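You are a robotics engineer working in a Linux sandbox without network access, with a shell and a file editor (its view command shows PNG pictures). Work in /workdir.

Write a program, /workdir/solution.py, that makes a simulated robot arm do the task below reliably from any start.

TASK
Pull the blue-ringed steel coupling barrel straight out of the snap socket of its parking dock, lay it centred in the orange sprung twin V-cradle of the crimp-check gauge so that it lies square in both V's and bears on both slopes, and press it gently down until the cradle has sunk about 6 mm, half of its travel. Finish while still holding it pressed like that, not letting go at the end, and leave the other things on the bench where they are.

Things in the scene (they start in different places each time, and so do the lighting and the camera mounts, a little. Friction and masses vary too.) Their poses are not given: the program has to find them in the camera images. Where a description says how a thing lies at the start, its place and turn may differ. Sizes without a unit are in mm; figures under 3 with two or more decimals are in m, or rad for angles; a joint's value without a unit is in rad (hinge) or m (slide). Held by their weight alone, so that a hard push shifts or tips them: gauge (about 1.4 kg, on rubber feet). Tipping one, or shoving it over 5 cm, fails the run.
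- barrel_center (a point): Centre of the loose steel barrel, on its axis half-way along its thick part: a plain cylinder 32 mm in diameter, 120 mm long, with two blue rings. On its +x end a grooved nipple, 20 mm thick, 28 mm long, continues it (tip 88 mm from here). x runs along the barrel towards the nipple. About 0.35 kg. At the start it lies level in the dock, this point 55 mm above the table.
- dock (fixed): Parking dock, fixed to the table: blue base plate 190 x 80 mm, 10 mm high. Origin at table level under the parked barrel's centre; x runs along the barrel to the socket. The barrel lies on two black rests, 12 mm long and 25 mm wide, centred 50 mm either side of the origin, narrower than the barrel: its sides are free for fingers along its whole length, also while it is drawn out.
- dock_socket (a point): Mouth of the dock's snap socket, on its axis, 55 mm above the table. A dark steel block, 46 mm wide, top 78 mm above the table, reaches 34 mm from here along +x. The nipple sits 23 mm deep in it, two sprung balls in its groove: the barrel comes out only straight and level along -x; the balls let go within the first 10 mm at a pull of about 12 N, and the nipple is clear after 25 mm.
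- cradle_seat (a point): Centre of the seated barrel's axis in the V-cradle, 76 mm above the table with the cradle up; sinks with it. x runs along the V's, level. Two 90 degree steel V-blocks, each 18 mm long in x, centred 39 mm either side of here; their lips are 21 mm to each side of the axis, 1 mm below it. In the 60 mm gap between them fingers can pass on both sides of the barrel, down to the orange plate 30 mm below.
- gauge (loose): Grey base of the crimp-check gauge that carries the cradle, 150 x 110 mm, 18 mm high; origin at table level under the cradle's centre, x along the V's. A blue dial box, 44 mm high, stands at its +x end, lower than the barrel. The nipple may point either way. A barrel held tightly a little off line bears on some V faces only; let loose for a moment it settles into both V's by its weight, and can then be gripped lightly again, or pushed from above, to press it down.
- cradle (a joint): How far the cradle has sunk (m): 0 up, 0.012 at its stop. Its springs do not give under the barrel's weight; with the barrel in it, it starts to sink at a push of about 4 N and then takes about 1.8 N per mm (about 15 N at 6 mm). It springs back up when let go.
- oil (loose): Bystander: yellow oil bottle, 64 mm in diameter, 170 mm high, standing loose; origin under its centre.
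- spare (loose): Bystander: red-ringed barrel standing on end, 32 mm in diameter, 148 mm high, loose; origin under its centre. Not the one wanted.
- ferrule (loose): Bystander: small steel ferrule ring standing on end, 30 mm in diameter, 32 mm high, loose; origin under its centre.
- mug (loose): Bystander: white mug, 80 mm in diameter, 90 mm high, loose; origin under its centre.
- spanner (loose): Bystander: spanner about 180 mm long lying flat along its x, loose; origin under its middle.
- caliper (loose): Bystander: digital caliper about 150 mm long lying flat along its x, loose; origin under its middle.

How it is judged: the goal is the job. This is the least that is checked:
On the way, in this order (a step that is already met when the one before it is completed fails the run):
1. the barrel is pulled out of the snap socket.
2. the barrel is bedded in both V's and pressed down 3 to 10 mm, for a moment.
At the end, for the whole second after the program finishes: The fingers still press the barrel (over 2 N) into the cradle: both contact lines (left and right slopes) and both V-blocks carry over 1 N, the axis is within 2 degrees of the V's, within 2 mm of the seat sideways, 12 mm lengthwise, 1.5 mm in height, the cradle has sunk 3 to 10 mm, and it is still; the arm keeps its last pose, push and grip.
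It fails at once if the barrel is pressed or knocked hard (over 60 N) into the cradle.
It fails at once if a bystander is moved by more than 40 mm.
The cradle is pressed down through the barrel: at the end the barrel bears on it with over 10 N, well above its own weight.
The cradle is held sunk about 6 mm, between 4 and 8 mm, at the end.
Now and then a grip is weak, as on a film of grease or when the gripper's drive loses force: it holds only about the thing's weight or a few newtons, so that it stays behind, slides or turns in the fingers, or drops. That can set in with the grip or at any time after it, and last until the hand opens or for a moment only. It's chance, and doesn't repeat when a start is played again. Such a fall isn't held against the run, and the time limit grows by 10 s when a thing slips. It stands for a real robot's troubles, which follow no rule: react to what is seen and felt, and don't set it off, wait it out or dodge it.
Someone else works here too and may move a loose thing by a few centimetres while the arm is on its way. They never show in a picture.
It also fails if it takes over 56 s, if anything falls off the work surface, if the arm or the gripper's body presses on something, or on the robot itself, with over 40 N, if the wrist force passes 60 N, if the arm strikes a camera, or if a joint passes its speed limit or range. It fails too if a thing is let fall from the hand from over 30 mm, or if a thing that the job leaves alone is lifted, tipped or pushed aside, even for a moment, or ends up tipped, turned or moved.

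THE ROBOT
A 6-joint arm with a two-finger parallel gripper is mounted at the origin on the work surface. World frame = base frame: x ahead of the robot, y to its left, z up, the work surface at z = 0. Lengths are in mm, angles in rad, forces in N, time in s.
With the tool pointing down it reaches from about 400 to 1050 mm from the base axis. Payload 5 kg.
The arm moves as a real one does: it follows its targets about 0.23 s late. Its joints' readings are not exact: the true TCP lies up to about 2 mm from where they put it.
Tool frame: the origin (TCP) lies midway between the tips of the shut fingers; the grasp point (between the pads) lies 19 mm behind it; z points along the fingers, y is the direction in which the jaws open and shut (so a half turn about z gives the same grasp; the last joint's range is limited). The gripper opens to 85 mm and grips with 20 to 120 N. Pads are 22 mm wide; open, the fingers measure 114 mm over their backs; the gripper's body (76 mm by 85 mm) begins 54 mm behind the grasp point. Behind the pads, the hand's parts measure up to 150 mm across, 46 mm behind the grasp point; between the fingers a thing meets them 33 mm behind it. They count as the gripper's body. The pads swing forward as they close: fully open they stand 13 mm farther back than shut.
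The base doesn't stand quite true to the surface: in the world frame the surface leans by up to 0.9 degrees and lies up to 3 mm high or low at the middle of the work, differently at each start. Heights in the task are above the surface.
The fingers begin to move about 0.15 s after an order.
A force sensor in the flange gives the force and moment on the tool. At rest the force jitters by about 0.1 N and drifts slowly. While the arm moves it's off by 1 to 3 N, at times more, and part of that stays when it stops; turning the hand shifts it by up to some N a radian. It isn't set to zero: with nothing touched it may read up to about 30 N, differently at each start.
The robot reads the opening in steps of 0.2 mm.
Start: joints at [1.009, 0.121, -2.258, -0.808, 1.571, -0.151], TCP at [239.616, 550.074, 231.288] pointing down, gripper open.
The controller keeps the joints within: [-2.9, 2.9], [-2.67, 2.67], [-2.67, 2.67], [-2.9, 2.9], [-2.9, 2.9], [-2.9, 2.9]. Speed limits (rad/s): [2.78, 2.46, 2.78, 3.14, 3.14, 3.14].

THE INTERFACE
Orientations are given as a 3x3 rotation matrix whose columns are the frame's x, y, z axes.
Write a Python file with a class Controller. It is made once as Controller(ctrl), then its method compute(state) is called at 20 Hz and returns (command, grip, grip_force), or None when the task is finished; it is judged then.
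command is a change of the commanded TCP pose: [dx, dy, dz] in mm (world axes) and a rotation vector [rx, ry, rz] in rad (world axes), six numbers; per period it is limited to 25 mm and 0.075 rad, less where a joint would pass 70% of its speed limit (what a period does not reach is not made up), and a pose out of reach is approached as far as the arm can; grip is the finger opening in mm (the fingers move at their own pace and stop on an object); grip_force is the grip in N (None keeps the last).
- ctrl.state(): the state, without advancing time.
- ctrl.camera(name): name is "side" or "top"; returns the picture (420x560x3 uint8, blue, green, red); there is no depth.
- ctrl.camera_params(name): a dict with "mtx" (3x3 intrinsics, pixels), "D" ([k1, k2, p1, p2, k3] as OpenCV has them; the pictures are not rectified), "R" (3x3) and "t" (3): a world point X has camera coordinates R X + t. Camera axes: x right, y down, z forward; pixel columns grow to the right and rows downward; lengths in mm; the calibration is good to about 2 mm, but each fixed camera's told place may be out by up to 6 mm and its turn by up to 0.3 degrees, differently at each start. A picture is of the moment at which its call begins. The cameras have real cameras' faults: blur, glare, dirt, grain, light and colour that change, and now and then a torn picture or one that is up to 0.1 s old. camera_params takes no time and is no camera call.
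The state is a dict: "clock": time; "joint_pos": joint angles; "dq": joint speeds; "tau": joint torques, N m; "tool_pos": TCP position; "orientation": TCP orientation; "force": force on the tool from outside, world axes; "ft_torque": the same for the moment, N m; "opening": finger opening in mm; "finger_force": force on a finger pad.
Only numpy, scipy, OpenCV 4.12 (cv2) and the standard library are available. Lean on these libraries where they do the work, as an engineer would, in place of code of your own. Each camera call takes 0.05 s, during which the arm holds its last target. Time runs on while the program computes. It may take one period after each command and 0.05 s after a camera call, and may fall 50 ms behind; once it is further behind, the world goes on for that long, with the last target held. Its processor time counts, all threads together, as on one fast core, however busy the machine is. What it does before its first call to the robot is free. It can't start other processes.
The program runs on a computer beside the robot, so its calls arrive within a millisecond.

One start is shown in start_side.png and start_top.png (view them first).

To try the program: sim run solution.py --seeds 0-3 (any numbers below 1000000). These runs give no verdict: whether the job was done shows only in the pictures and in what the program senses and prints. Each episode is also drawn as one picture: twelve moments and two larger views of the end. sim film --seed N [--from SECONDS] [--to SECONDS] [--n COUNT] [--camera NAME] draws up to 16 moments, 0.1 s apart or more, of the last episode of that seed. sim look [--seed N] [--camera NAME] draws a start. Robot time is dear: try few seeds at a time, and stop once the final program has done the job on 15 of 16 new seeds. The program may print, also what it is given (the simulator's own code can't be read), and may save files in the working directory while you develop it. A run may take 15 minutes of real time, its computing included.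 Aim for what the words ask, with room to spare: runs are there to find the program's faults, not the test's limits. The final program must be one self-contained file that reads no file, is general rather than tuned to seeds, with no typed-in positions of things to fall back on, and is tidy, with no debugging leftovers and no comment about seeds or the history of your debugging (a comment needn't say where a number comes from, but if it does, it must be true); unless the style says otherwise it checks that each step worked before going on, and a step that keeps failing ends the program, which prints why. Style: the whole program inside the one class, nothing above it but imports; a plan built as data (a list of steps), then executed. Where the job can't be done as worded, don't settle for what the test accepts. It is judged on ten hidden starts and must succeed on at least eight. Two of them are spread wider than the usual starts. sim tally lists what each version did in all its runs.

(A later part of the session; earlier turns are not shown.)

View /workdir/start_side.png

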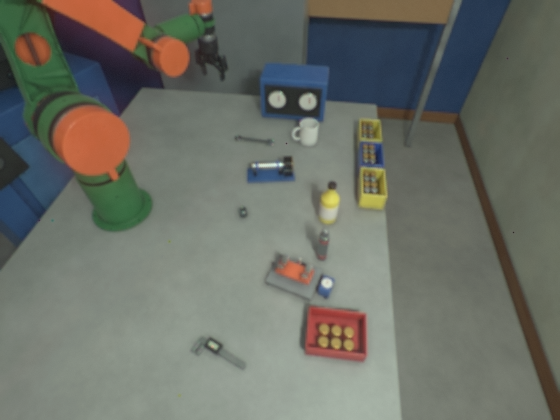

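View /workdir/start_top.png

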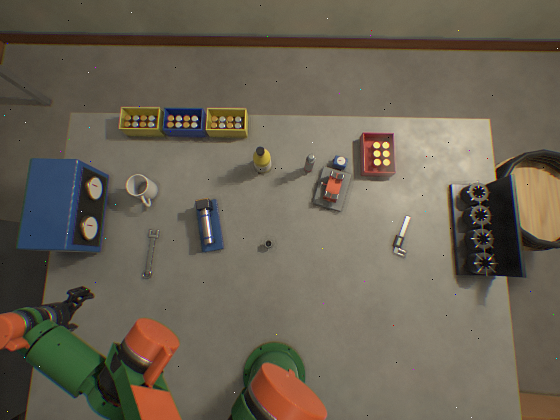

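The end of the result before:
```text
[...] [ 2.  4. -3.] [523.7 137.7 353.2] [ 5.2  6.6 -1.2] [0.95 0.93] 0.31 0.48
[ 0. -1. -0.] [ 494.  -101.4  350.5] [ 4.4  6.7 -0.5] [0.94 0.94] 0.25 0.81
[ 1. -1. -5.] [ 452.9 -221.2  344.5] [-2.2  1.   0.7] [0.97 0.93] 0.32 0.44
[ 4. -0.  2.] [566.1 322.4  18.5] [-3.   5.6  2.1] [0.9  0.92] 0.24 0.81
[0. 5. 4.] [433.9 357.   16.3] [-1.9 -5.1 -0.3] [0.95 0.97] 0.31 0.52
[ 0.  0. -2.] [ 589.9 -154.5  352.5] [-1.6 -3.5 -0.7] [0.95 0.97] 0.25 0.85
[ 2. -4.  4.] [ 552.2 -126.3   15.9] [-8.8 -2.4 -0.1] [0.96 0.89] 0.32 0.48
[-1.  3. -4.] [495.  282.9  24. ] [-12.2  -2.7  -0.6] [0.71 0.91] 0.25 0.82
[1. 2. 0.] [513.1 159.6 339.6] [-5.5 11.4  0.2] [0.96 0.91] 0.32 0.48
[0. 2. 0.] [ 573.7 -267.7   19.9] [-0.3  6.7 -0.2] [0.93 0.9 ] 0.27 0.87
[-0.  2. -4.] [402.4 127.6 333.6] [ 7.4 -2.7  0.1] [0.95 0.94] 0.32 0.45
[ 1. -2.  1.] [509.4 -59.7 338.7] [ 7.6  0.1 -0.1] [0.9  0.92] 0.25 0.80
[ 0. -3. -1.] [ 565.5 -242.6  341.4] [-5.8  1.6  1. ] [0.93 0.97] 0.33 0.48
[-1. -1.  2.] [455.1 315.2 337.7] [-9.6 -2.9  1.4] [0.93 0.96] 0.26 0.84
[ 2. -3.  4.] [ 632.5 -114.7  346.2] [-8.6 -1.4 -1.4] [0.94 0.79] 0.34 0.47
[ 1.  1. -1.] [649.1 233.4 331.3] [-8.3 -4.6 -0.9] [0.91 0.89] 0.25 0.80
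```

```bash
cd /workdir; sed -i "s/('side',1.5)/('side',1.6)/" dev/head.txt; cat > dev/probe.txt <<'E'

    def compute(s,st):
        s.state=st
        if s.g is None:
            s.g=s.run(); s.p=st['tool_pos'].copy(); s.R=st['orientation'].copy(); s.w=85; s.f=20; s.log=[]; s.tag=''; s.pics=[]; s.F0=st['force']; s.T0=st['ft_torque']
        p,R=s.p.copy(),s.R.copy()
        try: next(s.g)
        except StopIteration:
            pickle.dump((s.log,s.pics),open('/workdir/data/probe.pkl','wb')); return None
        s.log.append(dict(st,p=s.p.copy(),tag=s.tag,w=s.w,F=s.F,T=st['ft_torque']-s.T0,A=s.A))
        return np.r_[s.p-p,Rotation.from_matrix(s.R@R.T).as_rotvec()],s.w,s.f
    @property
    def F(s): return s.A.T@(s.state['force']-s.F0)
    def wait(s,t):
        for _ in range(round(t*20)): yield
    def tare(s):
        a=[]
        for _ in range(4):
            yield; a.append(np.r_[s.state['force'],s.state['ft_torque']])
        a=np.mean(a,0); s.F0,s.T0=a[:3],a[3:]
    def move(s,p,v=250):
        R=s.A@np.diag([1,-1,-1]); p0,R0=s.p.copy(),s.R; r=Rotation.from_matrix(R@R0.T).as_rotvec()
        n=int(20*max(np.linalg.norm(p-p0)/v,np.linalg.norm(r)/.8,.5))
        for i in range(1,n+1):
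            u=(1-np.cos(np.pi*i/n))/2; s.p=p0+(p-p0)*u; s.R=Rotation.from_rotvec(r*u).as_matrix()@R0; yield
    def snap(s): s.pics.append(dict(st=s.state,**{n:[s.ctrl.camera(n) for _ in range(3)] for n in s.cameras},**{n+'_p':s.cameras[n] for n in s.cameras}))
    def run(s):
        d,g=s.survey(); s.A=A=s._axes(d[3]); s.tag='go'
        yield from s.move(d[:3]+A@[6,0,200]); s.w=60
        yield from s.move(d[:3]+A@[6,0,38],150); yield from s.wait(.6); yield from s.tare(); s.tag='close'
        while s.w>25 and abs(s.F[1])<2: s.w-=.7; yield
        s.tag='centre'; s.w=s.state['opening']; off=np.sign(s.F[1])*(s.w-32)/2; print('off',off)
        yield from s.move(s.p+A[:,1]*off); s.w=20; yield from s.wait(1); s.f=60; s.w=0; s.tag='firm'; yield from s.wait(.6)
        s.tag='null'
        for _ in range(20): s.p=s.p+A[:,1]*np.clip(s.F[1]*.005,-.1,.1); yield
        s.tag='pull'
        for i in range(45): s.p=s.p-A[:,0]*(.6 if i<20 else 1.)+A[:,1]*np.clip(s.F[1]*.005,-.1,.1); yield
        yield from s.wait(.4); s.tag='lift'
        yield from s.move(s.p+[0,0,70],120); yield from s.wait(.8); s.snap(); s.tag='carry'
        s.A=A=s._axes(g[3]); yield from s.move(g[:3]+A@[6,0,110],200);  yield from s.wait(.8); s.snap()
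        yield from s.move(g[:3]+A@[6,0,80],100); yield from s.wait(.6);yield from s.tare(); s.tag='down'
        while s.F[2]<6 and s.p[2]>45: s.p=s.p+[0,0,-.4]+A[:,1]*np.clip(s.F[1]*.03,-.3,.3); yield
        s.tag='hold'; yield from s.wait(.7); s.tag='open'; s.w=44; s.f=20; yield from s.wait(1)
        yield from s.move(s.p+[0,0,50],100); s.w=0; yield from s.wait(1); s.snap(); yield from s.tare(); s.tag='press'
        while s.F[2]<14 and s.p[2]>75: s.p=s.p+[0,0,-.25]; yield
        s.tag='end'; yield from s.wait(1.2); s.snap()
E
cat dev/head.txt dev/vision.txt dev/probe.txt > dev/probe.py; sim run dev/probe.py --seeds 0
cat > dev/pl.py <<'E'
import pickle,numpy as np
np.set_printoptions(precision=2,suppress=True,linewidth=200,floatmode='fixed',sign=' ')
L,_=pickle.load(open('/workdir/data/probe.pkl','rb'))
for l in L[::3]: print('%5.2f %-6s'%(l['clock'],l['tag']),l['A'].T@l['tool_pos'],l['A'].T@(l['p']-l['tool_pos']),l['F'],l['A'].T@l['T']*10,'%.1f %.1f %.1f'%(l['w'],l['opening'],l['finger_force']))
E
python3 dev/pl.py; ls pics
```

```text
seed 0: ran (32.27 s, 0.82 s of it while the program computed)
  peaks (forces smoothed over 0.04 s; joint_speed as a share of its limit): {'wrist_N': 16.0, 'joint_speed': 0.33}
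  printed:
    [ 3.  2. -2.] [539.1 196.  332.1] [-7.6  2.8 -1.3] [0.91 0.91] 0.46 0.70
    [-0.  4. -3.] [ 610.2 -197.6   13.2] [-5.4 -3.4  0.3] [0.92 0.92] 0.34 1.15
    off -1.4299999999999997
seed 0 drawn, picture: /workdir/pics/film_15_0.png
1 run
 0.00 go     [-48.37 597.71 230.81] [ 0.64 -0.25 -0.05] [ 0.00  0.00  0.00] [ 0.00  0.00  0.00] 85.0 85.3 0.0
 1.27 go     [-48.31 597.79 231.10] [10.04 -4.08 -1.01] [-0.09 -0.20 -0.18] [-0.22  0.18 -0.07] 85.0 85.3 0.0
 1.42 go     [-44.36 597.00 231.44] [ 26.42 -11.35  -2.79] [-1.32  0.67 -0.66] [ 0.20  0.48 -0.04] 85.0 85.0 0.0
 1.57 go     [-31.06 591.35 229.90] [ 43.26 -17.63  -3.40] [-1.32  0.23 -0.38] [ 0.03  0.64  0.07] 85.0 85.0 0.0
 1.72 go     [ -7.80 582.22 228.39] [ 58.36 -23.69  -4.62] [ 0.18  2.09 -0.62] [ 0.02  0.01 -0.06] 85.0 85.0 0.0
 1.87 go     [  24.12  570.04  226.56] [ 70.99 -29.15  -5.94] [ 1.15  1.04 -0.49] [ 0.05 -0.07  0.09] 85.0 85.0 0.0
 2.02 go     [  63.47  554.75  223.95] [ 80.05 -33.03  -6.78] [ 1.99  0.55  0.05] [-0.29 -0.47  0.06] 85.0 85.0 0.0
 2.17 go     [ 108.35  537.24  220.99] [ 84.88 -35.21  -7.36] [ 2.62  0.05 -0.67] [-0.45 -0.74 -0.11] 85.0 85.0 0.0
 2.32 go     [ 156.39  518.39  217.77] [ 85.26 -35.53  -7.57] [ 3.58  0.49  1.20] [-0.98 -1.07  0.03] 85.0 85.0 0.0
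 2.47 go     [ 205.13  499.26  215.12] [ 81.06 -34.04  -8.09] [ 5.69 -0.52 -0.00] [-1.24 -1.27 -0.08] 85.0 85.0 0.0
 2.62 go     [ 251.08  479.48  210.77] [ 73.47 -29.45  -6.46] [ 6.64 -1.88 -0.47] [-1.55 -1.35  0.11] 85.0 85.0 0.0
 2.77 go     [ 293.15  462.06  207.07] [ 61.54 -23.97  -4.90] [ 7.54 -0.81 -1.46] [-1.98 -1.43  0.12] 85.0 85.0 0.0
 2.92 go     [ 329.10  447.57  204.41] [ 45.92 -17.53  -3.69] [ 8.69 -2.72 -0.55] [-2.01 -1.47  0.25] 85.0 85.0 0.0
 3.07 go     [ 356.49  436.20  202.16] [28.01 -9.91 -2.11] [ 8.46 -4.12  0.00] [-2.57 -1.75  0.20] 85.0 85.0 0.0
 3.22 go     [ 374.01  429.45  200.89] [11.12 -3.41 -4.49] [ 8.81 -5.31  0.55] [-2.70 -1.56  0.16] 60.0 85.0 0.0
 3.37 go     [ 381.76  427.79  200.26] [  3.37  -1.75 -21.88] [ 8.59 -6.06  0.11] [-2.94 -1.43  0.03] 60.0 79.5 0.0
 3.52 go     [ 385.48  428.96  194.37] [ -0.35  -2.91 -45.78] [ 8.29 -4.57  0.30] [-2.70 -1.03  0.14] 60.0 60.4 0.0
 3.67 go     [ 386.47  429.10  173.56] [ -1.35  -3.06 -60.61] [ 7.94 -5.08  0.63] [-2.60 -0.97  0.09] 60.0 59.9 0.0
 3.82 go     [ 386.41  428.82  142.16] [ -1.28  -2.78 -63.66] [ 9.93 -4.32  0.43] [-2.55 -1.32  0.08] 60.0 59.9 0.0
 3.97 go     [ 385.59  428.06  106.18] [ -0.46  -2.02 -54.10] [ 8.50 -4.91 -0.71] [-2.66 -1.46  0.30] 60.0 59.9 0.0
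 4.12 go     [ 383.24  426.10   71.94] [  1.88  -0.06 -33.03] [ 9.62 -5.55 -0.50] [-2.82 -1.35 -0.01] 60.0 59.9 0.0
 4.27 go     [ 382.27  425.27   48.10] [  2.86   0.77 -10.10] [ 8.83 -5.33 -0.86] [-2.62 -1.40  0.18] 60.0 59.9 0.0
 4.42 go     [ 382.32  425.12   38.53] [ 2.80  0.93 -0.53] [ 7.82 -4.79 -1.02] [-2.56 -1.13  0.25] 60.0 59.9 0.0
 4.57 go     [ 385.07  426.79   40.83] [ 0.06 -0.75 -2.83] [ 8.69 -4.84 -0.32] [-2.69 -1.32  0.04] 60.0 59.9 0.0
 4.72 go     [ 386.15  427.34   41.72] [-1.02 -1.30 -3.72] [ 8.01 -4.98 -0.05] [-2.76 -1.14  0.27] 60.0 59.9 0.0
 4.87 go     [ 385.72  426.88   40.22] [-0.59 -0.84 -2.22] [ 8.39 -5.48 -0.21] [-2.83 -1.20  0.07] 60.0 59.9 0.0
 5.02 close  [ 385.18  426.41   38.74] [-0.05 -0.37 -0.74] [-0.22 -0.19 -0.19] [-0.04  0.06  0.09] 59.3 59.9 0.0
 5.17 close  [ 385.16  426.39   38.56] [-0.03 -0.34 -0.56] [ 0.06 -0.67  0.18] [-0.10 -0.09  0.08] 57.2 59.9 0.0
 5.32 close  [ 385.19  426.41   38.58] [-0.07 -0.36 -0.58] [-0.11 -0.40  0.27] [-0.02 -0.09  0.05] 55.1 57.9 0.0
 5.47 close  [ 385.19  426.41   38.58] [-0.06 -0.37 -0.58] [-0.04 -0.12  0.27] [-0.04 -0.07  0.07] 53.0 55.8 0.0
 5.62 close  [ 385.19  426.41   38.58] [-0.06 -0.37 -0.58] [-0.11 -0.23  0.51] [-0.30  0.05 -0.06] 50.9 53.8 0.0
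 5.77 close  [ 385.19  426.40   38.57] [-0.06 -0.36 -0.57] [ 0.01 -0.22 -0.05] [-0.23 -0.03  0.04] 48.8 51.6 0.0
 5.92 close  [ 385.14  426.37   38.45] [-0.01 -0.32 -0.45] [ 0.31  0.06  0.10] [-0.12 -0.14 -0.06] 46.7 49.5 0.0
 6.07 close  [ 385.13  426.35   38.43] [ 0.00 -0.31 -0.43] [ 0.14 -0.07  0.38] [-0.16 -0.14 -0.11] 44.6 47.5 0.0
 6.22 close  [ 385.13  426.35   38.42] [-0.00 -0.31 -0.42] [-0.02 -0.17  0.08] [-0.11 -0.12 -0.07] 42.5 45.3 0.0
 6.37 close  [ 385.13  426.36   38.43] [-0.00 -0.31 -0.43] [ 0.07 -0.18  0.10] [-0.00  0.01 -0.03] 40.4 43.2 0.0
 6.52 close  [ 385.13  426.36   38.43] [ 0.00 -0.32 -0.43] [ 0.19 -0.10  0.04] [ 0.03 -0.12 -0.03] 38.3 41.2 0.0
 6.67 close  [ 385.13  426.36   38.43] [-0.01 -0.32 -0.43] [ 0.17 -0.27 -0.03] [-0.12 -0.31 -0.14] 36.2 39.0 0.0
 6.82 close  [ 385.13  426.36   38.43] [-0.00 -0.32 -0.43] [ 0.15  0.03 -0.02] [-0.22 -0.06 -0.02] 34.1 36.9 0.1
 6.97 centre [ 385.19  426.26   38.42] [-0.06 -0.26 -0.42] [-1.10 -3.76  1.02] [-6.29  1.44 -0.04] 34.9 34.9 1.7
 7.12 centre [ 385.30  426.15   38.42] [-0.17 -0.60 -0.42] [-0.59 -2.94  0.89] [-5.42  0.66 -0.22] 34.9 32.7 1.5
 7.27 centre [ 385.40  426.14   38.48] [-0.27 -1.24 -0.48] [-1.34 -1.06 -0.46] [-2.16  1.31 -0.08] 34.9 34.9 0.7
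 7.42 centre [ 385.79  426.05   38.70] [-0.67 -1.44 -0.70] [-0.57 -0.76 -0.63] [-1.20  0.64  0.21] 34.9 34.9 0.3
 7.57 centre [ 386.04  425.77   38.80] [-0.92 -1.15 -0.80] [ 0.51  0.44  0.10] [ 0.07 -0.31 -0.10] 20.0 34.9 0.0
 7.72 centre [ 385.62  425.08   38.52] [-0.49 -0.47 -0.52] [ 2.12 -1.65  5.26] [-4.17 -3.02  0.08] 20.0 31.4 20.7
 7.87 centre [ 385.61  425.03   38.52] [-0.48 -0.42 -0.52] [ 1.38 -0.93  4.90] [-2.50 -1.92  0.18] 20.0 31.4 20.7
 8.02 centre [ 385.60  425.02   38.52] [-0.47 -0.41 -0.52] [ 1.49 -0.97  5.19] [-2.64 -1.86  0.30] 20.0 31.4 20.7
 8.17 centre [ 385.61  425.02   38.52] [-0.48 -0.41 -0.52] [ 1.32 -0.85  4.97] [-2.41 -1.89  0.20] 20.0 31.4 20.7
 8.32 centre [ 385.60  425.02   38.52] [-0.48 -0.41 -0.52] [ 1.37 -0.57  5.02] [-2.55 -2.02  0.22] 20.0 31.4 20.7
 8.47 firm   [ 385.60  425.03   38.52] [-0.48 -0.41 -0.52] [ 1.28 -0.90  5.14] [-2.62 -1.90  0.24] 0.0 31.4 20.7
 8.62 firm   [ 385.63  425.03   38.57] [-0.51 -0.42 -0.57] [-1.13 -6.11  9.45] [-11.83   2.40   0.91] 0.0 30.5 58.4
 8.77 firm   [ 385.64  425.04   38.57] [-0.51 -0.43 -0.57] [-1.09 -5.73  9.21] [-11.54   2.24   0.85] 0.0 30.5 58.4
 8.92 firm   [ 385.64  425.04   38.57] [-0.51 -0.42 -0.57] [-1.15 -5.88  9.27] [-11.81   2.17   0.75] 0.0 30.5 58.4
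 9.07 null   [ 385.64  425.03   38.57] [-0.51 -0.45 -0.57] [-1.01 -5.82  9.11] [-11.53   2.27   0.94] 0.0 30.5 58.4
 9.22 null   [ 385.63  425.04   38.56] [-0.50 -0.54 -0.56] [-1.02 -5.98  9.51] [-11.58   2.14   0.98] 0.0 30.5 58.4
 9.37 null   [ 385.64  424.99   38.56] [-0.51 -0.56 -0.56] [-0.29 -3.03  9.26] [-6.74  1.51  1.19] 0.0 30.5 58.5
 9.52 null   [ 385.64  424.97   38.58] [-0.51 -0.58 -0.58] [-0.35 -2.54  8.42] [-5.34  1.07  1.14] 0.0 30.5 58.5
 9.67 null   [ 385.63  424.95   38.58] [-0.51 -0.59 -0.58] [-0.46 -2.00  8.05] [-4.00  0.68  1.16] 0.0 30.5 58.5
 9.82 null   [ 385.64  424.93   38.58] [-0.51 -0.59 -0.58] [-0.01 -1.18  7.72] [-2.98  0.51  1.22] 0.0 30.5 58.5
 9.97 null   [ 385.64  424.92   38.58] [-0.51 -0.60 -0.58] [-0.09 -1.24  7.34] [-2.58  0.59  1.07] 0.0 30.5 58.5
10.12 pull   [ 385.64  424.90   38.59] [-1.71 -0.60 -0.59] [ 0.49 -0.79  7.65] [-1.95  0.31  0.89] 0.0 30.5 58.5
10.27 pull   [ 385.48  424.77   38.59] [-3.35 -0.48 -0.59] [ 2.64 -0.40  5.81] [-1.36 -4.28  1.07] 0.0 30.5 58.7
10.42 pull   [ 384.70  424.37   38.57] [-4.37 -0.07 -0.57] [ 2.94  1.23  6.33] [ 1.79 -5.00  1.34] 0.0 30.5 58.7
10.57 pull   [ 383.16  424.36   38.63] [-4.64 -0.02 -0.63] [ 9.62  2.97  1.53] [  5.29 -16.87   3.00] 0.0 30.5 59.1
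10.72 pull   [ 381.77  424.41   38.75] [-5.04 -0.02 -0.75] [14.62  1.54 -1.76] [  2.56 -24.95   1.34] 0.0 30.4 59.5
10.87 pull   [ 379.64  424.33   38.60] [-4.71  0.07 -0.60] [ 4.17  0.63  6.07] [ 1.09 -7.68  1.61] 0.0 30.4 60.3
11.02 pull   [ 377.54  424.42   38.60] [-4.42 -0.02 -0.60] [ 4.14  0.37  5.62] [ 0.24 -6.46  1.08] 0.0 30.4 60.4
11.17 pull   [ 375.74  424.45   38.60] [-5.61 -0.05 -0.60] [ 2.56 -0.34  6.03] [-0.37 -5.12  1.40] 0.0 30.4 60.4
11.32 pull   [ 373.45  424.46   38.59] [-6.32 -0.07 -0.59] [ 2.76 -0.77  6.16] [-0.65 -4.79  0.90] 0.0 30.4 60.4
11.47 pull   [ 370.60  424.43   38.55] [-6.47 -0.05 -0.55] [ 2.94 -0.20  4.92] [-0.31 -5.21  1.05] 0.0 30.4 60.4
11.62 pull   [ 366.94  424.54   38.29] [-5.81 -0.16 -0.29] [ 1.91 -1.41  6.24] [-2.44 -3.30  0.43] 0.0 30.4 60.5
11.77 pull   [ 363.99  424.56   38.34] [-5.86 -0.21 -0.34] [ 2.56 -1.57  3.98] [-2.39 -2.98  0.40] 0.0 30.4 60.2
11.92 pull   [ 360.48  424.54   38.20] [-5.35 -0.20 -0.20] [ 2.78 -0.38  2.15] [-1.59 -1.66  0.29] 0.0 30.4 59.9
12.07 pull   [ 357.39  424.61   38.33] [-5.26 -0.29 -0.33] [ 2.47 -1.31  1.28] [-2.27 -1.65  0.45] 0.0 30.4 59.9
12.22 pull   [ 354.43  424.67   38.42] [-5.30 -0.37 -0.42] [ 1.45 -1.25  1.48] [-2.63 -1.75  0.25] 0.0 30.4 59.9
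12.37 pull   [ 351.47  424.66   38.47] [-3.34 -0.37 -0.47] [ 1.63 -1.00  2.47] [-2.28 -1.92  0.32] 0.0 30.4 59.9
12.52 pull   [ 349.16  424.64   38.48] [-1.03 -0.34 -0.48] [ 2.52 -0.66  2.60] [-2.12 -2.53  0.15] 0.0 30.4 60.0
12.67 pull   [ 348.54  424.67   38.52] [-0.41 -0.38 -0.52] [ 2.07 -1.42  2.45] [-2.85 -2.42  0.28] 0.0 30.4 60.0
12.82 lift   [ 348.39  424.65   38.56] [-0.26 -0.36 11.52] [ 1.97 -0.35  0.74] [-1.52 -1.80  0.17] 0.0 30.4 60.0
12.97 lift   [ 346.87  423.46   40.38] [  1.26   0.84  37.60] [ 0.81 -0.17 -4.13] [-0.09 -0.35  0.07] 0.0 30.4 59.5
13.12 lift   [ 346.21  422.90   56.17] [  1.92   1.39  46.27] [-0.84  0.10 -4.52] [-0.05 -0.11 -0.07] 0.0 30.4 59.5
13.27 lift   [ 348.19  424.70   84.38] [-0.06 -0.40 23.62] [-0.58  0.12 -3.76] [-0.19 -0.07 -0.11] 0.0 30.4 59.5
13.42 lift   [ 350.30  426.66  106.44] [-2.18 -2.37  1.56] [-0.26  0.97 -2.24] [ 0.01  0.15  0.27] 0.0 30.4 59.5
13.57 lift   [ 349.14  425.64  108.74] [-1.01 -1.35 -0.74] [-0.25 -0.26 -3.64] [-0.17 -0.04 -0.01] 0.0 30.4 59.5
13.72 lift   [ 347.12  423.88  105.02] [ 1.01  0.42  2.98] [ 0.13  0.24 -4.28] [ 0.08 -0.20 -0.15] 0.0 30.4 59.5
13.87 lift   [ 347.07  423.83  105.41] [ 1.06  0.46  2.59] [-0.23  0.30 -3.38] [ 0.28 -0.11 -0.08] 0.0 30.4 59.5
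14.02 lift   [ 347.70  424.39  107.43] [ 0.43 -0.10  0.57] [-0.08  0.35 -3.62] [ 0.05 -0.17  0.06] 0.0 30.4 59.5
14.47 carry  [ 541.79   88.61  108.32] [ 0.03 -5.62 -0.30] [-0.05  0.17 -3.62] [ 0.06 -0.10  0.04] 0.0 30.4 59.5
14.62 carry  [ 542.00   86.89  108.36] [  0.21 -19.44  -0.26] [ 0.12  0.35 -3.82] [ 0.38 -0.17  0.08] 0.0 30.4 59.5
14.77 carry  [ 542.09   77.71  108.24] [  0.73 -35.31  -0.03] [ 0.73  1.65 -2.68] [ 0.83 -0.31  0.21] 0.0 30.4 59.5
14.92 carry  [ 542.60   59.58  108.39] [  1.04 -50.45  -0.01] [ 0.20  0.41 -4.55] [ 0.56 -0.23 -0.08] 0.0 30.4 59.5
15.07 carry  [ 543.46   32.95  108.56] [  1.16 -63.67   0.00] [ 0.27  1.91 -3.05] [ 0.50 -0.33  0.07] 0.0 30.4 59.5
15.22 carry  [544.26  -1.32 108.71] [  1.46 -73.83   0.06] [ 1.09  1.73 -4.57] [ 0.70 -0.63 -0.05] 0.0 30.4 59.5
15.37 carry  [544.44 -41.36 108.98] [  2.44 -80.55   0.02] [ 0.71  1.28 -4.23] [ 0.46 -0.50 -0.03] 0.0 30.4 59.5
15.52 carry  [546.10 -85.72 109.67] [  1.93 -82.96  -0.45] [-0.43  1.94 -3.44] [ 0.27 -0.71  0.02] 0.0 30.4 59.5
15.67 carry  [ 547.30 -131.81  109.78] [  1.83 -81.29  -0.35] [ 1.98  2.31 -4.39] [ 0.40 -0.64 -0.01] 0.0 30.4 59.5
15.82 carry  [ 548.35 -177.42  109.93] [  1.76 -75.53  -0.30] [ 1.08  3.10 -3.57] [ 0.46 -0.91 -0.03] 0.0 30.4 59.5
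15.97 carry  [ 549.28 -220.34  110.12] [  1.65 -65.89  -0.34] [ 1.41  4.02 -4.49] [ 0.63 -0.91  0.02] 0.0 30.4 59.5
16.12 carry  [ 549.97 -258.34  110.24] [  1.58 -52.93  -0.34] [ 1.49  3.75 -3.39] [ 0.52 -1.10 -0.02] 0.0 30.4 59.5
16.27 carry  [ 550.44 -289.51  110.30] [  1.49 -37.31  -0.33] [ 1.38  3.31 -3.80] [ 0.56 -1.22 -0.21] 0.0 30.4 59.5
16.42 carry  [ 550.71 -312.28  110.32] [  1.35 -19.81  -0.32] [-0.10  3.60 -3.65] [ 0.58 -1.01 -0.07] 0.0 30.4 59.5
16.57 carry  [ 550.98 -325.35  110.33] [ 1.08 -6.73 -0.33] [ 0.85  4.81 -3.74] [ 0.56 -1.12 -0.02] 0.0 30.4 59.5
16.72 carry  [ 551.70 -329.44  110.41] [ 0.36 -2.65 -0.41] [ 0.60  5.67 -4.01] [ 0.93 -0.94 -0.03] 0.0 30.4 59.5
16.87 carry  [ 552.13 -330.43  110.59] [-0.07 -1.66 -0.59] [ 1.11  5.04 -3.87] [ 1.00 -1.16 -0.14] 0.0 30.4 59.5
17.02 carry  [ 552.34 -331.13  110.64] [-0.28 -0.96 -0.64] [ 0.97  4.69 -3.75] [ 0.79 -1.18 -0.16] 0.0 30.4 59.5
17.17 carry  [ 552.29 -331.52  110.48] [-0.23 -0.57 -0.48] [ 0.74  4.82 -3.35] [ 1.05 -1.09 -0.06] 0.0 30.4 59.5
17.62 carry  [ 552.30 -331.83  110.51] [-0.24 -0.26 -3.37] [ 0.54  4.37 -4.09] [ 0.95 -1.07 -0.22] 0.0 30.4 59.5
17.77 carry  [ 552.32 -331.85  109.79] [ -0.26  -0.24 -14.79] [ 0.06  5.25 -3.78] [ 1.38 -0.93 -0.18] 0.0 30.4 59.5
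17.92 carry  [ 552.99 -332.39  104.60] [ -0.93   0.30 -21.73] [ 1.30  5.35 -2.61] [ 1.27 -1.20 -0.27] 0.0 30.4 59.5
18.07 carry  [ 552.13 -331.70   91.14] [ -0.07  -0.39 -11.14] [ 0.91  5.89 -3.45] [ 1.19 -1.11 -0.07] 0.0 30.4 59.5
18.22 carry  [ 550.93 -330.72   80.35] [ 1.13 -1.37 -0.35] [-0.15  4.19 -4.51] [ 1.02 -0.93  0.06] 0.0 30.4 59.5
18.37 carry  [ 551.79 -331.41   80.18] [ 0.27 -0.67 -0.18] [ 0.29  4.22 -3.18] [ 0.79 -1.01  0.00] 0.0 30.4 59.5
18.52 carry  [ 552.56 -332.05   81.51] [-0.50 -0.04 -1.51] [ 0.94  4.51 -3.00] [ 0.98 -1.25 -0.10] 0.0 30.4 59.5
18.67 carry  [ 552.68 -332.15   81.69] [-0.62  0.06 -1.69] [ 0.59  4.88 -3.49] [ 1.13 -1.09 -0.01] 0.0 30.4 59.5
18.82 carry  [ 552.68 -332.14   81.59] [-0.62  0.05 -1.59] [ 0.71  5.21 -3.48] [ 1.05 -0.99 -0.14] 0.0 30.4 59.5
18.97 down   [ 552.47 -331.98   80.92] [-0.41 -0.14 -2.12] [ 0.23 -0.30 -0.22] [-0.23 -0.17 -0.13] 0.0 30.4 59.5
19.12 down   [ 552.35 -331.87   80.12] [-0.29 -0.30 -2.52] [ 0.58 -0.15  0.25] [-0.05 -0.32  0.13] 0.0 30.4 59.5
19.27 down   [ 552.21 -331.88   78.87] [-0.15 -0.27 -2.47] [ 0.10  0.19 -0.35] [-0.03 -0.19  0.03] 0.0 30.4 59.5
19.42 down   [ 552.26 -331.95   77.68] [-0.21 -0.21 -2.48] [-0.08 -0.19 -0.24] [ 0.14 -0.07  0.10] 0.0 30.4 59.5
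19.57 down   [ 552.25 -331.94   76.53] [-0.19 -0.22 -2.53] [ 0.72 -0.09  0.31] [ 0.25 -0.39 -0.05] 0.0 30.4 59.5
19.72 down   [ 552.27 -331.96   75.39] [-0.21 -0.17 -2.59] [ 0.11  0.14  0.72] [ 0.12 -0.15 -0.02] 0.0 30.4 59.5
19.87 down   [ 552.28 -331.96   74.21] [-0.22 -0.18 -2.61] [-0.14 -0.41 -0.05] [ 0.14  0.03 -0.02] 0.0 30.4 59.5
20.02 down   [ 552.26 -331.95   72.99] [-0.20 -0.19 -2.59] [ 0.16  0.37 -0.08] [ 0.11 -0.03  0.06] 0.0 30.4 59.5
20.17 down   [ 552.27 -331.96   71.80] [-0.21 -0.16 -2.60] [ 0.20  0.16  0.36] [ 0.11  0.01 -0.13] 0.0 30.4 59.5
20.32 down   [ 552.26 -331.96   70.60] [-0.20 -0.16 -2.60] [ 0.30 -0.31  0.26] [-0.05 -0.16 -0.12] 0.0 30.4 59.5
20.47 down   [ 552.25 -331.95   69.40] [-0.19 -0.23 -2.60] [ 0.46 -0.63 -0.19] [-0.25 -0.39 -0.02] 0.0 30.4 59.5
20.62 down   [ 552.27 -331.96   68.20] [-0.21 -0.24 -2.60] [ 0.78 -0.12 -0.32] [ 0.11 -0.37  0.00] 0.0 30.4 59.5
20.77 down   [ 552.29 -331.97   67.00] [-0.23 -0.23 -2.60] [ 0.16  0.23  0.29] [ 0.15 -0.12  0.11] 0.0 30.4 59.5
20.92 down   [ 552.30 -331.98   65.81] [-0.24 -0.21 -2.61] [-0.52  0.23 -0.41] [ 0.15 -0.11  0.17] 0.0 30.4 59.5
21.07 down   [ 552.29 -331.98   64.60] [-0.23 -0.22 -2.60] [-0.05 -0.16  0.20] [ 0.10 -0.01  0.08] 0.0 30.4 59.5
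21.22 down   [ 552.30 -331.98   63.41] [-0.24 -0.21 -2.61] [ 0.54 -0.26  0.78] [ 0.22 -0.21  0.14] 0.0 30.4 59.5
21.37 down   [ 552.28 -331.97   62.20] [-0.23 -0.18 -2.60] [-0.09  0.38  0.70] [ 0.20  0.09  0.14] 0.0 30.4 59.5
21.52 down   [ 552.28 -331.97   61.01] [-0.23 -0.15 -2.61] [ 0.14  0.30  0.01] [ 0.23 -0.17 -0.05] 0.0 30.4 59.5
21.67 down   [ 552.26 -331.96   59.80] [-0.20 -0.13 -2.60] [ 0.50  0.27 -0.82] [ 0.07 -0.02  0.01] 0.0 30.4 59.5
21.82 down   [ 552.26 -331.95   58.61] [-0.20 -0.10 -2.61] [ 0.88  0.56  0.31] [ 0.44 -0.32  0.00] 0.0 30.4 59.5
21.97 hold   [ 552.48 -331.86   57.58] [-0.42 -0.05 -2.38] [-1.29  6.27  8.21] [ 10.46   0.88   1.09] 0.0 30.4 60.3
22.12 hold   [ 552.53 -331.84   56.62] [-0.47 -0.07 -1.42] [-1.16  6.49  9.53] [ 11.41   0.78   1.16] 0.0 30.4 60.4
22.27 hold   [ 552.54 -331.84   56.13] [-0.48 -0.07 -0.93] [-1.39  7.52 10.26] [ 12.46   1.11   1.17] 0.0 30.4 60.5
22.42 hold   [ 552.56 -331.86   56.10] [-0.50 -0.05 -0.90] [-2.01  7.95 10.30] [ 13.61   2.18   1.13] 0.0 30.4 60.5
22.57 hold   [ 552.56 -331.86   56.10] [-0.50 -0.05 -0.90] [-2.10  7.93 10.28] [ 13.96   2.56   0.89] 0.0 30.4 60.5
22.72 open   [ 552.56 -331.86   56.09] [-0.50 -0.05 -0.89] [-2.17  8.01 10.36] [ 13.90   2.53   1.13] 44.0 30.4 60.5
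22.87 open   [ 552.53 -331.89   56.06] [-0.48 -0.02 -0.86] [ 0.74  0.54  3.90] [ 0.27  0.09 -0.23] 44.0 36.4 0.0
23.02 open   [ 552.47 -331.85   55.90] [-0.41 -0.06 -0.70] [ 0.05 -0.09  4.17] [ 0.08  0.00 -0.17] 44.0 44.0 0.0
23.17 open   [ 552.42 -331.87   55.84] [-0.37 -0.04 -0.64] [ 0.10 -0.14  3.61] [-0.11 -0.06 -0.04] 44.0 44.0 0.0
23.32 open   [ 552.40 -331.89   55.84] [-0.34 -0.02 -0.64] [ 0.00  0.14  3.87] [-0.03  0.08  0.04] 44.0 44.0 0.0
23.47 open   [ 552.45 -331.79   55.84] [-0.39 -0.12 -0.64] [-0.17 -0.10  3.73] [-0.14  0.22 -0.04] 44.0 44.0 0.0
23.62 open   [ 552.41 -331.72   55.76] [-0.35 -0.19 -0.56] [-0.21 -0.18  3.57] [-0.18  0.08  0.06] 44.0 44.0 0.0
23.77 open   [ 552.34 -331.69   55.67] [-0.28 -0.22  9.83] [-0.12 -0.28  3.82] [-0.26 -0.04 -0.07] 44.0 44.0 0.0
23.92 open   [ 551.85 -331.29   57.17] [ 0.21 -0.62 30.75] [ 0.20 -0.26  2.36] [ 0.02 -0.09 -0.03] 44.0 44.0 0.0
24.07 open   [ 551.97 -331.39   71.71] [ 0.09 -0.52 32.27] [-0.28  0.52  1.91] [-0.24 -0.22 -0.09] 44.0 44.0 0.0
24.22 open   [ 553.70 -332.79   95.00] [-1.64  0.88 10.20] [ 0.88  0.12  4.66] [-0.12 -0.01 -0.01] 0.0 44.0 0.0
24.37 open   [ 554.49 -333.44  106.92] [-2.44  1.53 -1.72] [ 0.44 -0.33  4.46] [-0.26 -0.11  0.01] 0.0 38.2 0.0
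24.52 open   [ 552.46 -331.80  104.41] [-0.41 -0.11  0.79] [-0.26 -0.01  3.61] [ 0.13 -0.03 -0.04] 0.0 15.8 0.0
24.67 open   [ 551.64 -331.13  103.03] [ 0.42 -0.78  2.17] [-0.07  0.53  3.73] [ 0.08  0.07 -0.18] 0.0 0.0 0.0
24.82 open   [ 551.75 -331.22  103.68] [ 0.31 -0.69  1.52] [-0.25  0.38  3.42] [ 0.03 -0.01 -0.05] 0.0 0.0 0.0
24.97 open   [ 552.15 -331.55  105.13] [-0.10 -0.36  0.07] [-0.04  0.11  3.63] [-0.08 -0.08  0.07] 0.0 0.0 0.0
25.12 open   [ 552.29 -331.66  105.63] [-0.23 -0.25 -0.43] [-0.03 -0.58  3.27] [-0.06 -0.05  0.12] 0.0 0.0 0.0
25.57 open   [ 552.28 -331.65  105.61] [-0.22 -0.26 -0.41] [ 0.21 -0.42  2.67] [-0.29 -0.03  0.16] 0.0 0.0 0.0
25.72 press  [ 552.29 -331.64  105.61] [-0.23 -0.27 -0.91] [-0.32  0.46  0.05] [ 0.16 -0.04  0.02] 0.0 0.0 0.0
25.87 press  [ 552.28 -331.65  105.61] [-0.22 -0.26 -1.66] [-0.29  0.11  0.33] [ 0.14 -0.13  0.08] 0.0 0.0 0.0
26.02 press  [ 552.42 -331.76  105.70] [-0.36 -0.15 -2.50] [-0.11  0.16  0.82] [ 0.29 -0.27  0.27] 0.0 0.0 0.0
26.17 press  [ 552.37 -331.72  104.73] [-0.31 -0.19 -2.28] [-0.32 -0.06  0.54] [ 0.06  0.00  0.02] 0.0 0.0 0.0
26.32 press  [ 552.16 -331.55  103.32] [-0.10 -0.36 -1.62] [-0.62 -0.18  0.22] [ 0.09  0.08 -0.04] 0.0 0.0 0.0
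26.47 press  [ 552.13 -331.53  102.53] [-0.07 -0.38 -1.58] [-0.27 -0.39  0.62] [ 0.05  0.01  0.21] 0.0 0.0 0.0
26.62 press  [ 552.14 -331.54  101.90] [-0.08 -0.37 -1.70] [-0.80 -0.20  0.24] [ 0.05  0.26  0.15] 0.0 0.0 0.0
26.77 press  [ 552.10 -331.50  101.10] [-0.04 -0.41 -1.65] [-0.31 -0.56  0.31] [ 0.02  0.06  0.10] 0.0 0.0 0.0
26.92 press  [ 552.04 -331.46  100.26] [ 0.02 -0.45 -1.56] [-0.44 -0.32  0.47] [-0.02  0.07  0.13] 0.0 0.0 0.0
27.07 press  [ 552.00 -331.42   99.48] [ 0.06 -0.49 -1.53] [ 0.01 -0.12  0.31] [ 0.19 -0.10  0.15] 0.0 0.0 0.0
27.22 press  [ 551.96 -331.39   98.70] [ 0.10 -0.52 -1.50] [-0.01  0.36  0.48] [ 0.27 -0.34  0.03] 0.0 0.0 0.0
27.37 press  [ 551.98 -331.41   97.97] [ 0.08 -0.50 -1.52] [ 0.24 -0.14  0.22] [ 0.05 -0.13  0.15] 0.0 0.0 0.0
27.52 press  [ 552.21 -331.65   97.45] [-0.15 -0.26 -1.75] [ 0.34  0.56  1.13] [ 0.23 -0.16 -0.07] 0.0 0.0 0.0
27.67 press  [ 552.24 -331.67   96.73] [-0.18 -0.24 -1.78] [-0.45  0.42  0.76] [ 0.21  0.04 -0.02] 0.0 0.0 0.0
27.82 press  [ 552.24 -331.67   95.98] [-0.18 -0.24 -1.78] [-0.41  0.17  0.82] [ 0.14  0.04  0.01] 0.0 0.0 0.0
27.97 press  [ 552.26 -331.70   95.25] [-0.21 -0.21 -1.80] [-1.10  0.07  0.67] [ 0.15  0.06  0.13] 0.0 0.0 0.0
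28.12 press  [ 552.27 -331.70   94.50] [-0.21 -0.21 -1.80] [-0.72  0.47  1.15] [ 0.35  0.13  0.13] 0.0 0.0 0.0
28.27 press  [ 552.36 -331.78   93.89] [-0.31 -0.13 -1.94] [-2.34  1.43  4.51] [ 2.14  3.52  0.12] 0.0 0.0 2.1
28.42 press  [ 552.40 -331.81   93.24] [-0.34 -0.10 -2.04] [-2.27  1.70  6.59] [ 2.63  3.28 -0.11] 0.0 0.0 2.6
28.57 press  [ 552.41 -331.82   92.51] [-0.36 -0.09 -2.06] [-2.09  1.17  7.28] [ 2.90  4.11  0.21] 0.0 0.0 3.3
28.72 press  [ 552.47 -331.86   91.83] [-0.41 -0.05 -2.13] [-1.84  2.24  8.62] [ 3.85  4.42 -0.06] 0.0 0.0 3.8
28.87 press  [ 552.53 -331.91   91.18] [-0.47 -0.00 -2.23] [-2.71  2.95  9.83] [ 4.48  5.18  0.05] 0.0 0.0 4.4
29.02 press  [ 552.58 -331.95   90.51] [-0.52  0.04 -2.31] [-2.77  2.64 11.39] [ 4.59  5.74  0.19] 0.0 0.0 5.0
29.17 press  [ 552.64 -332.00   89.85] [-0.58  0.09 -2.40] [-3.48  2.06 11.95] [ 4.91  6.26  0.09] 0.0 0.0 5.6
29.32 press  [ 552.69 -332.04   89.19] [-0.63  0.13 -2.49] [-3.60  2.66 13.28] [ 5.41  6.72  0.10] 0.0 0.0 6.1
29.47 end    [ 552.75 -332.09   88.53] [-0.69  0.18 -2.33] [-3.65  3.02 14.35] [ 5.68  7.12 -0.01] 0.0 0.0 6.7
29.62 end    [ 552.79 -332.12   87.88] [-0.73  0.21 -1.68] [-4.48  3.43 14.85] [ 6.00  7.53  0.02] 0.0 0.0 7.3
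29.77 end    [ 552.79 -332.12   87.56] [-0.73  0.21 -1.36] [-4.02  3.40 15.27] [ 6.55  8.07 -0.05] 0.0 0.0 7.5
29.92 end    [ 552.81 -332.14   87.56] [-0.76  0.23 -1.36] [-4.14  3.74 15.51] [ 6.56  7.86  0.07] 0.0 0.0 7.5
30.07 end    [ 552.82 -332.15   87.57] [-0.76  0.24 -1.37] [-4.37  3.49 15.44] [ 6.71  8.38  0.08] 0.0 0.0 7.5
30.22 end    [ 552.82 -332.15   87.57] [-0.77  0.24 -1.37] [-4.47  3.37 15.77] [ 6.77  8.45  0.10] 0.0 0.0 7.5
30.37 end    [ 552.83 -332.15   87.58] [-0.77  0.24 -1.38] [-4.57  3.72 15.92] [ 6.61  8.35  0.15] 0.0 0.0 7.5
30.52 end    [ 552.82 -332.15   87.57] [-0.77  0.24 -1.37] [-4.30  3.47 15.53] [ 6.70  8.39  0.14] 0.0 0.0 7.5
film_15_0.png
```

View /workdir/pics/film_15_0.png

```bash
cd /workdir; cp data/probe.pkl data/probe0.pkl; cat > dev/pp.py <<'E'
from common import *
_,P=pickle.load(open('/workdir/data/probe.pkl','rb')); rows=[]
for n in('top','side'):
    row=[]
    for d in P:
        u=proj(d[n+'_p'],d['st']['tool_pos']); row.append(cv2.resize(cv2.getRectSubPix(d[n][0],(120,120),(int(u[0])+.5,int(u[1])+.5)),None,fx=4,fy=4,interpolation=2))
    rows.append(np.hstack(row))
cv2.imwrite('/workdir/dev/pp.png',np.vstack(rows))
E
python3 dev/pp.py
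```

View /workdir/dev/pp.png

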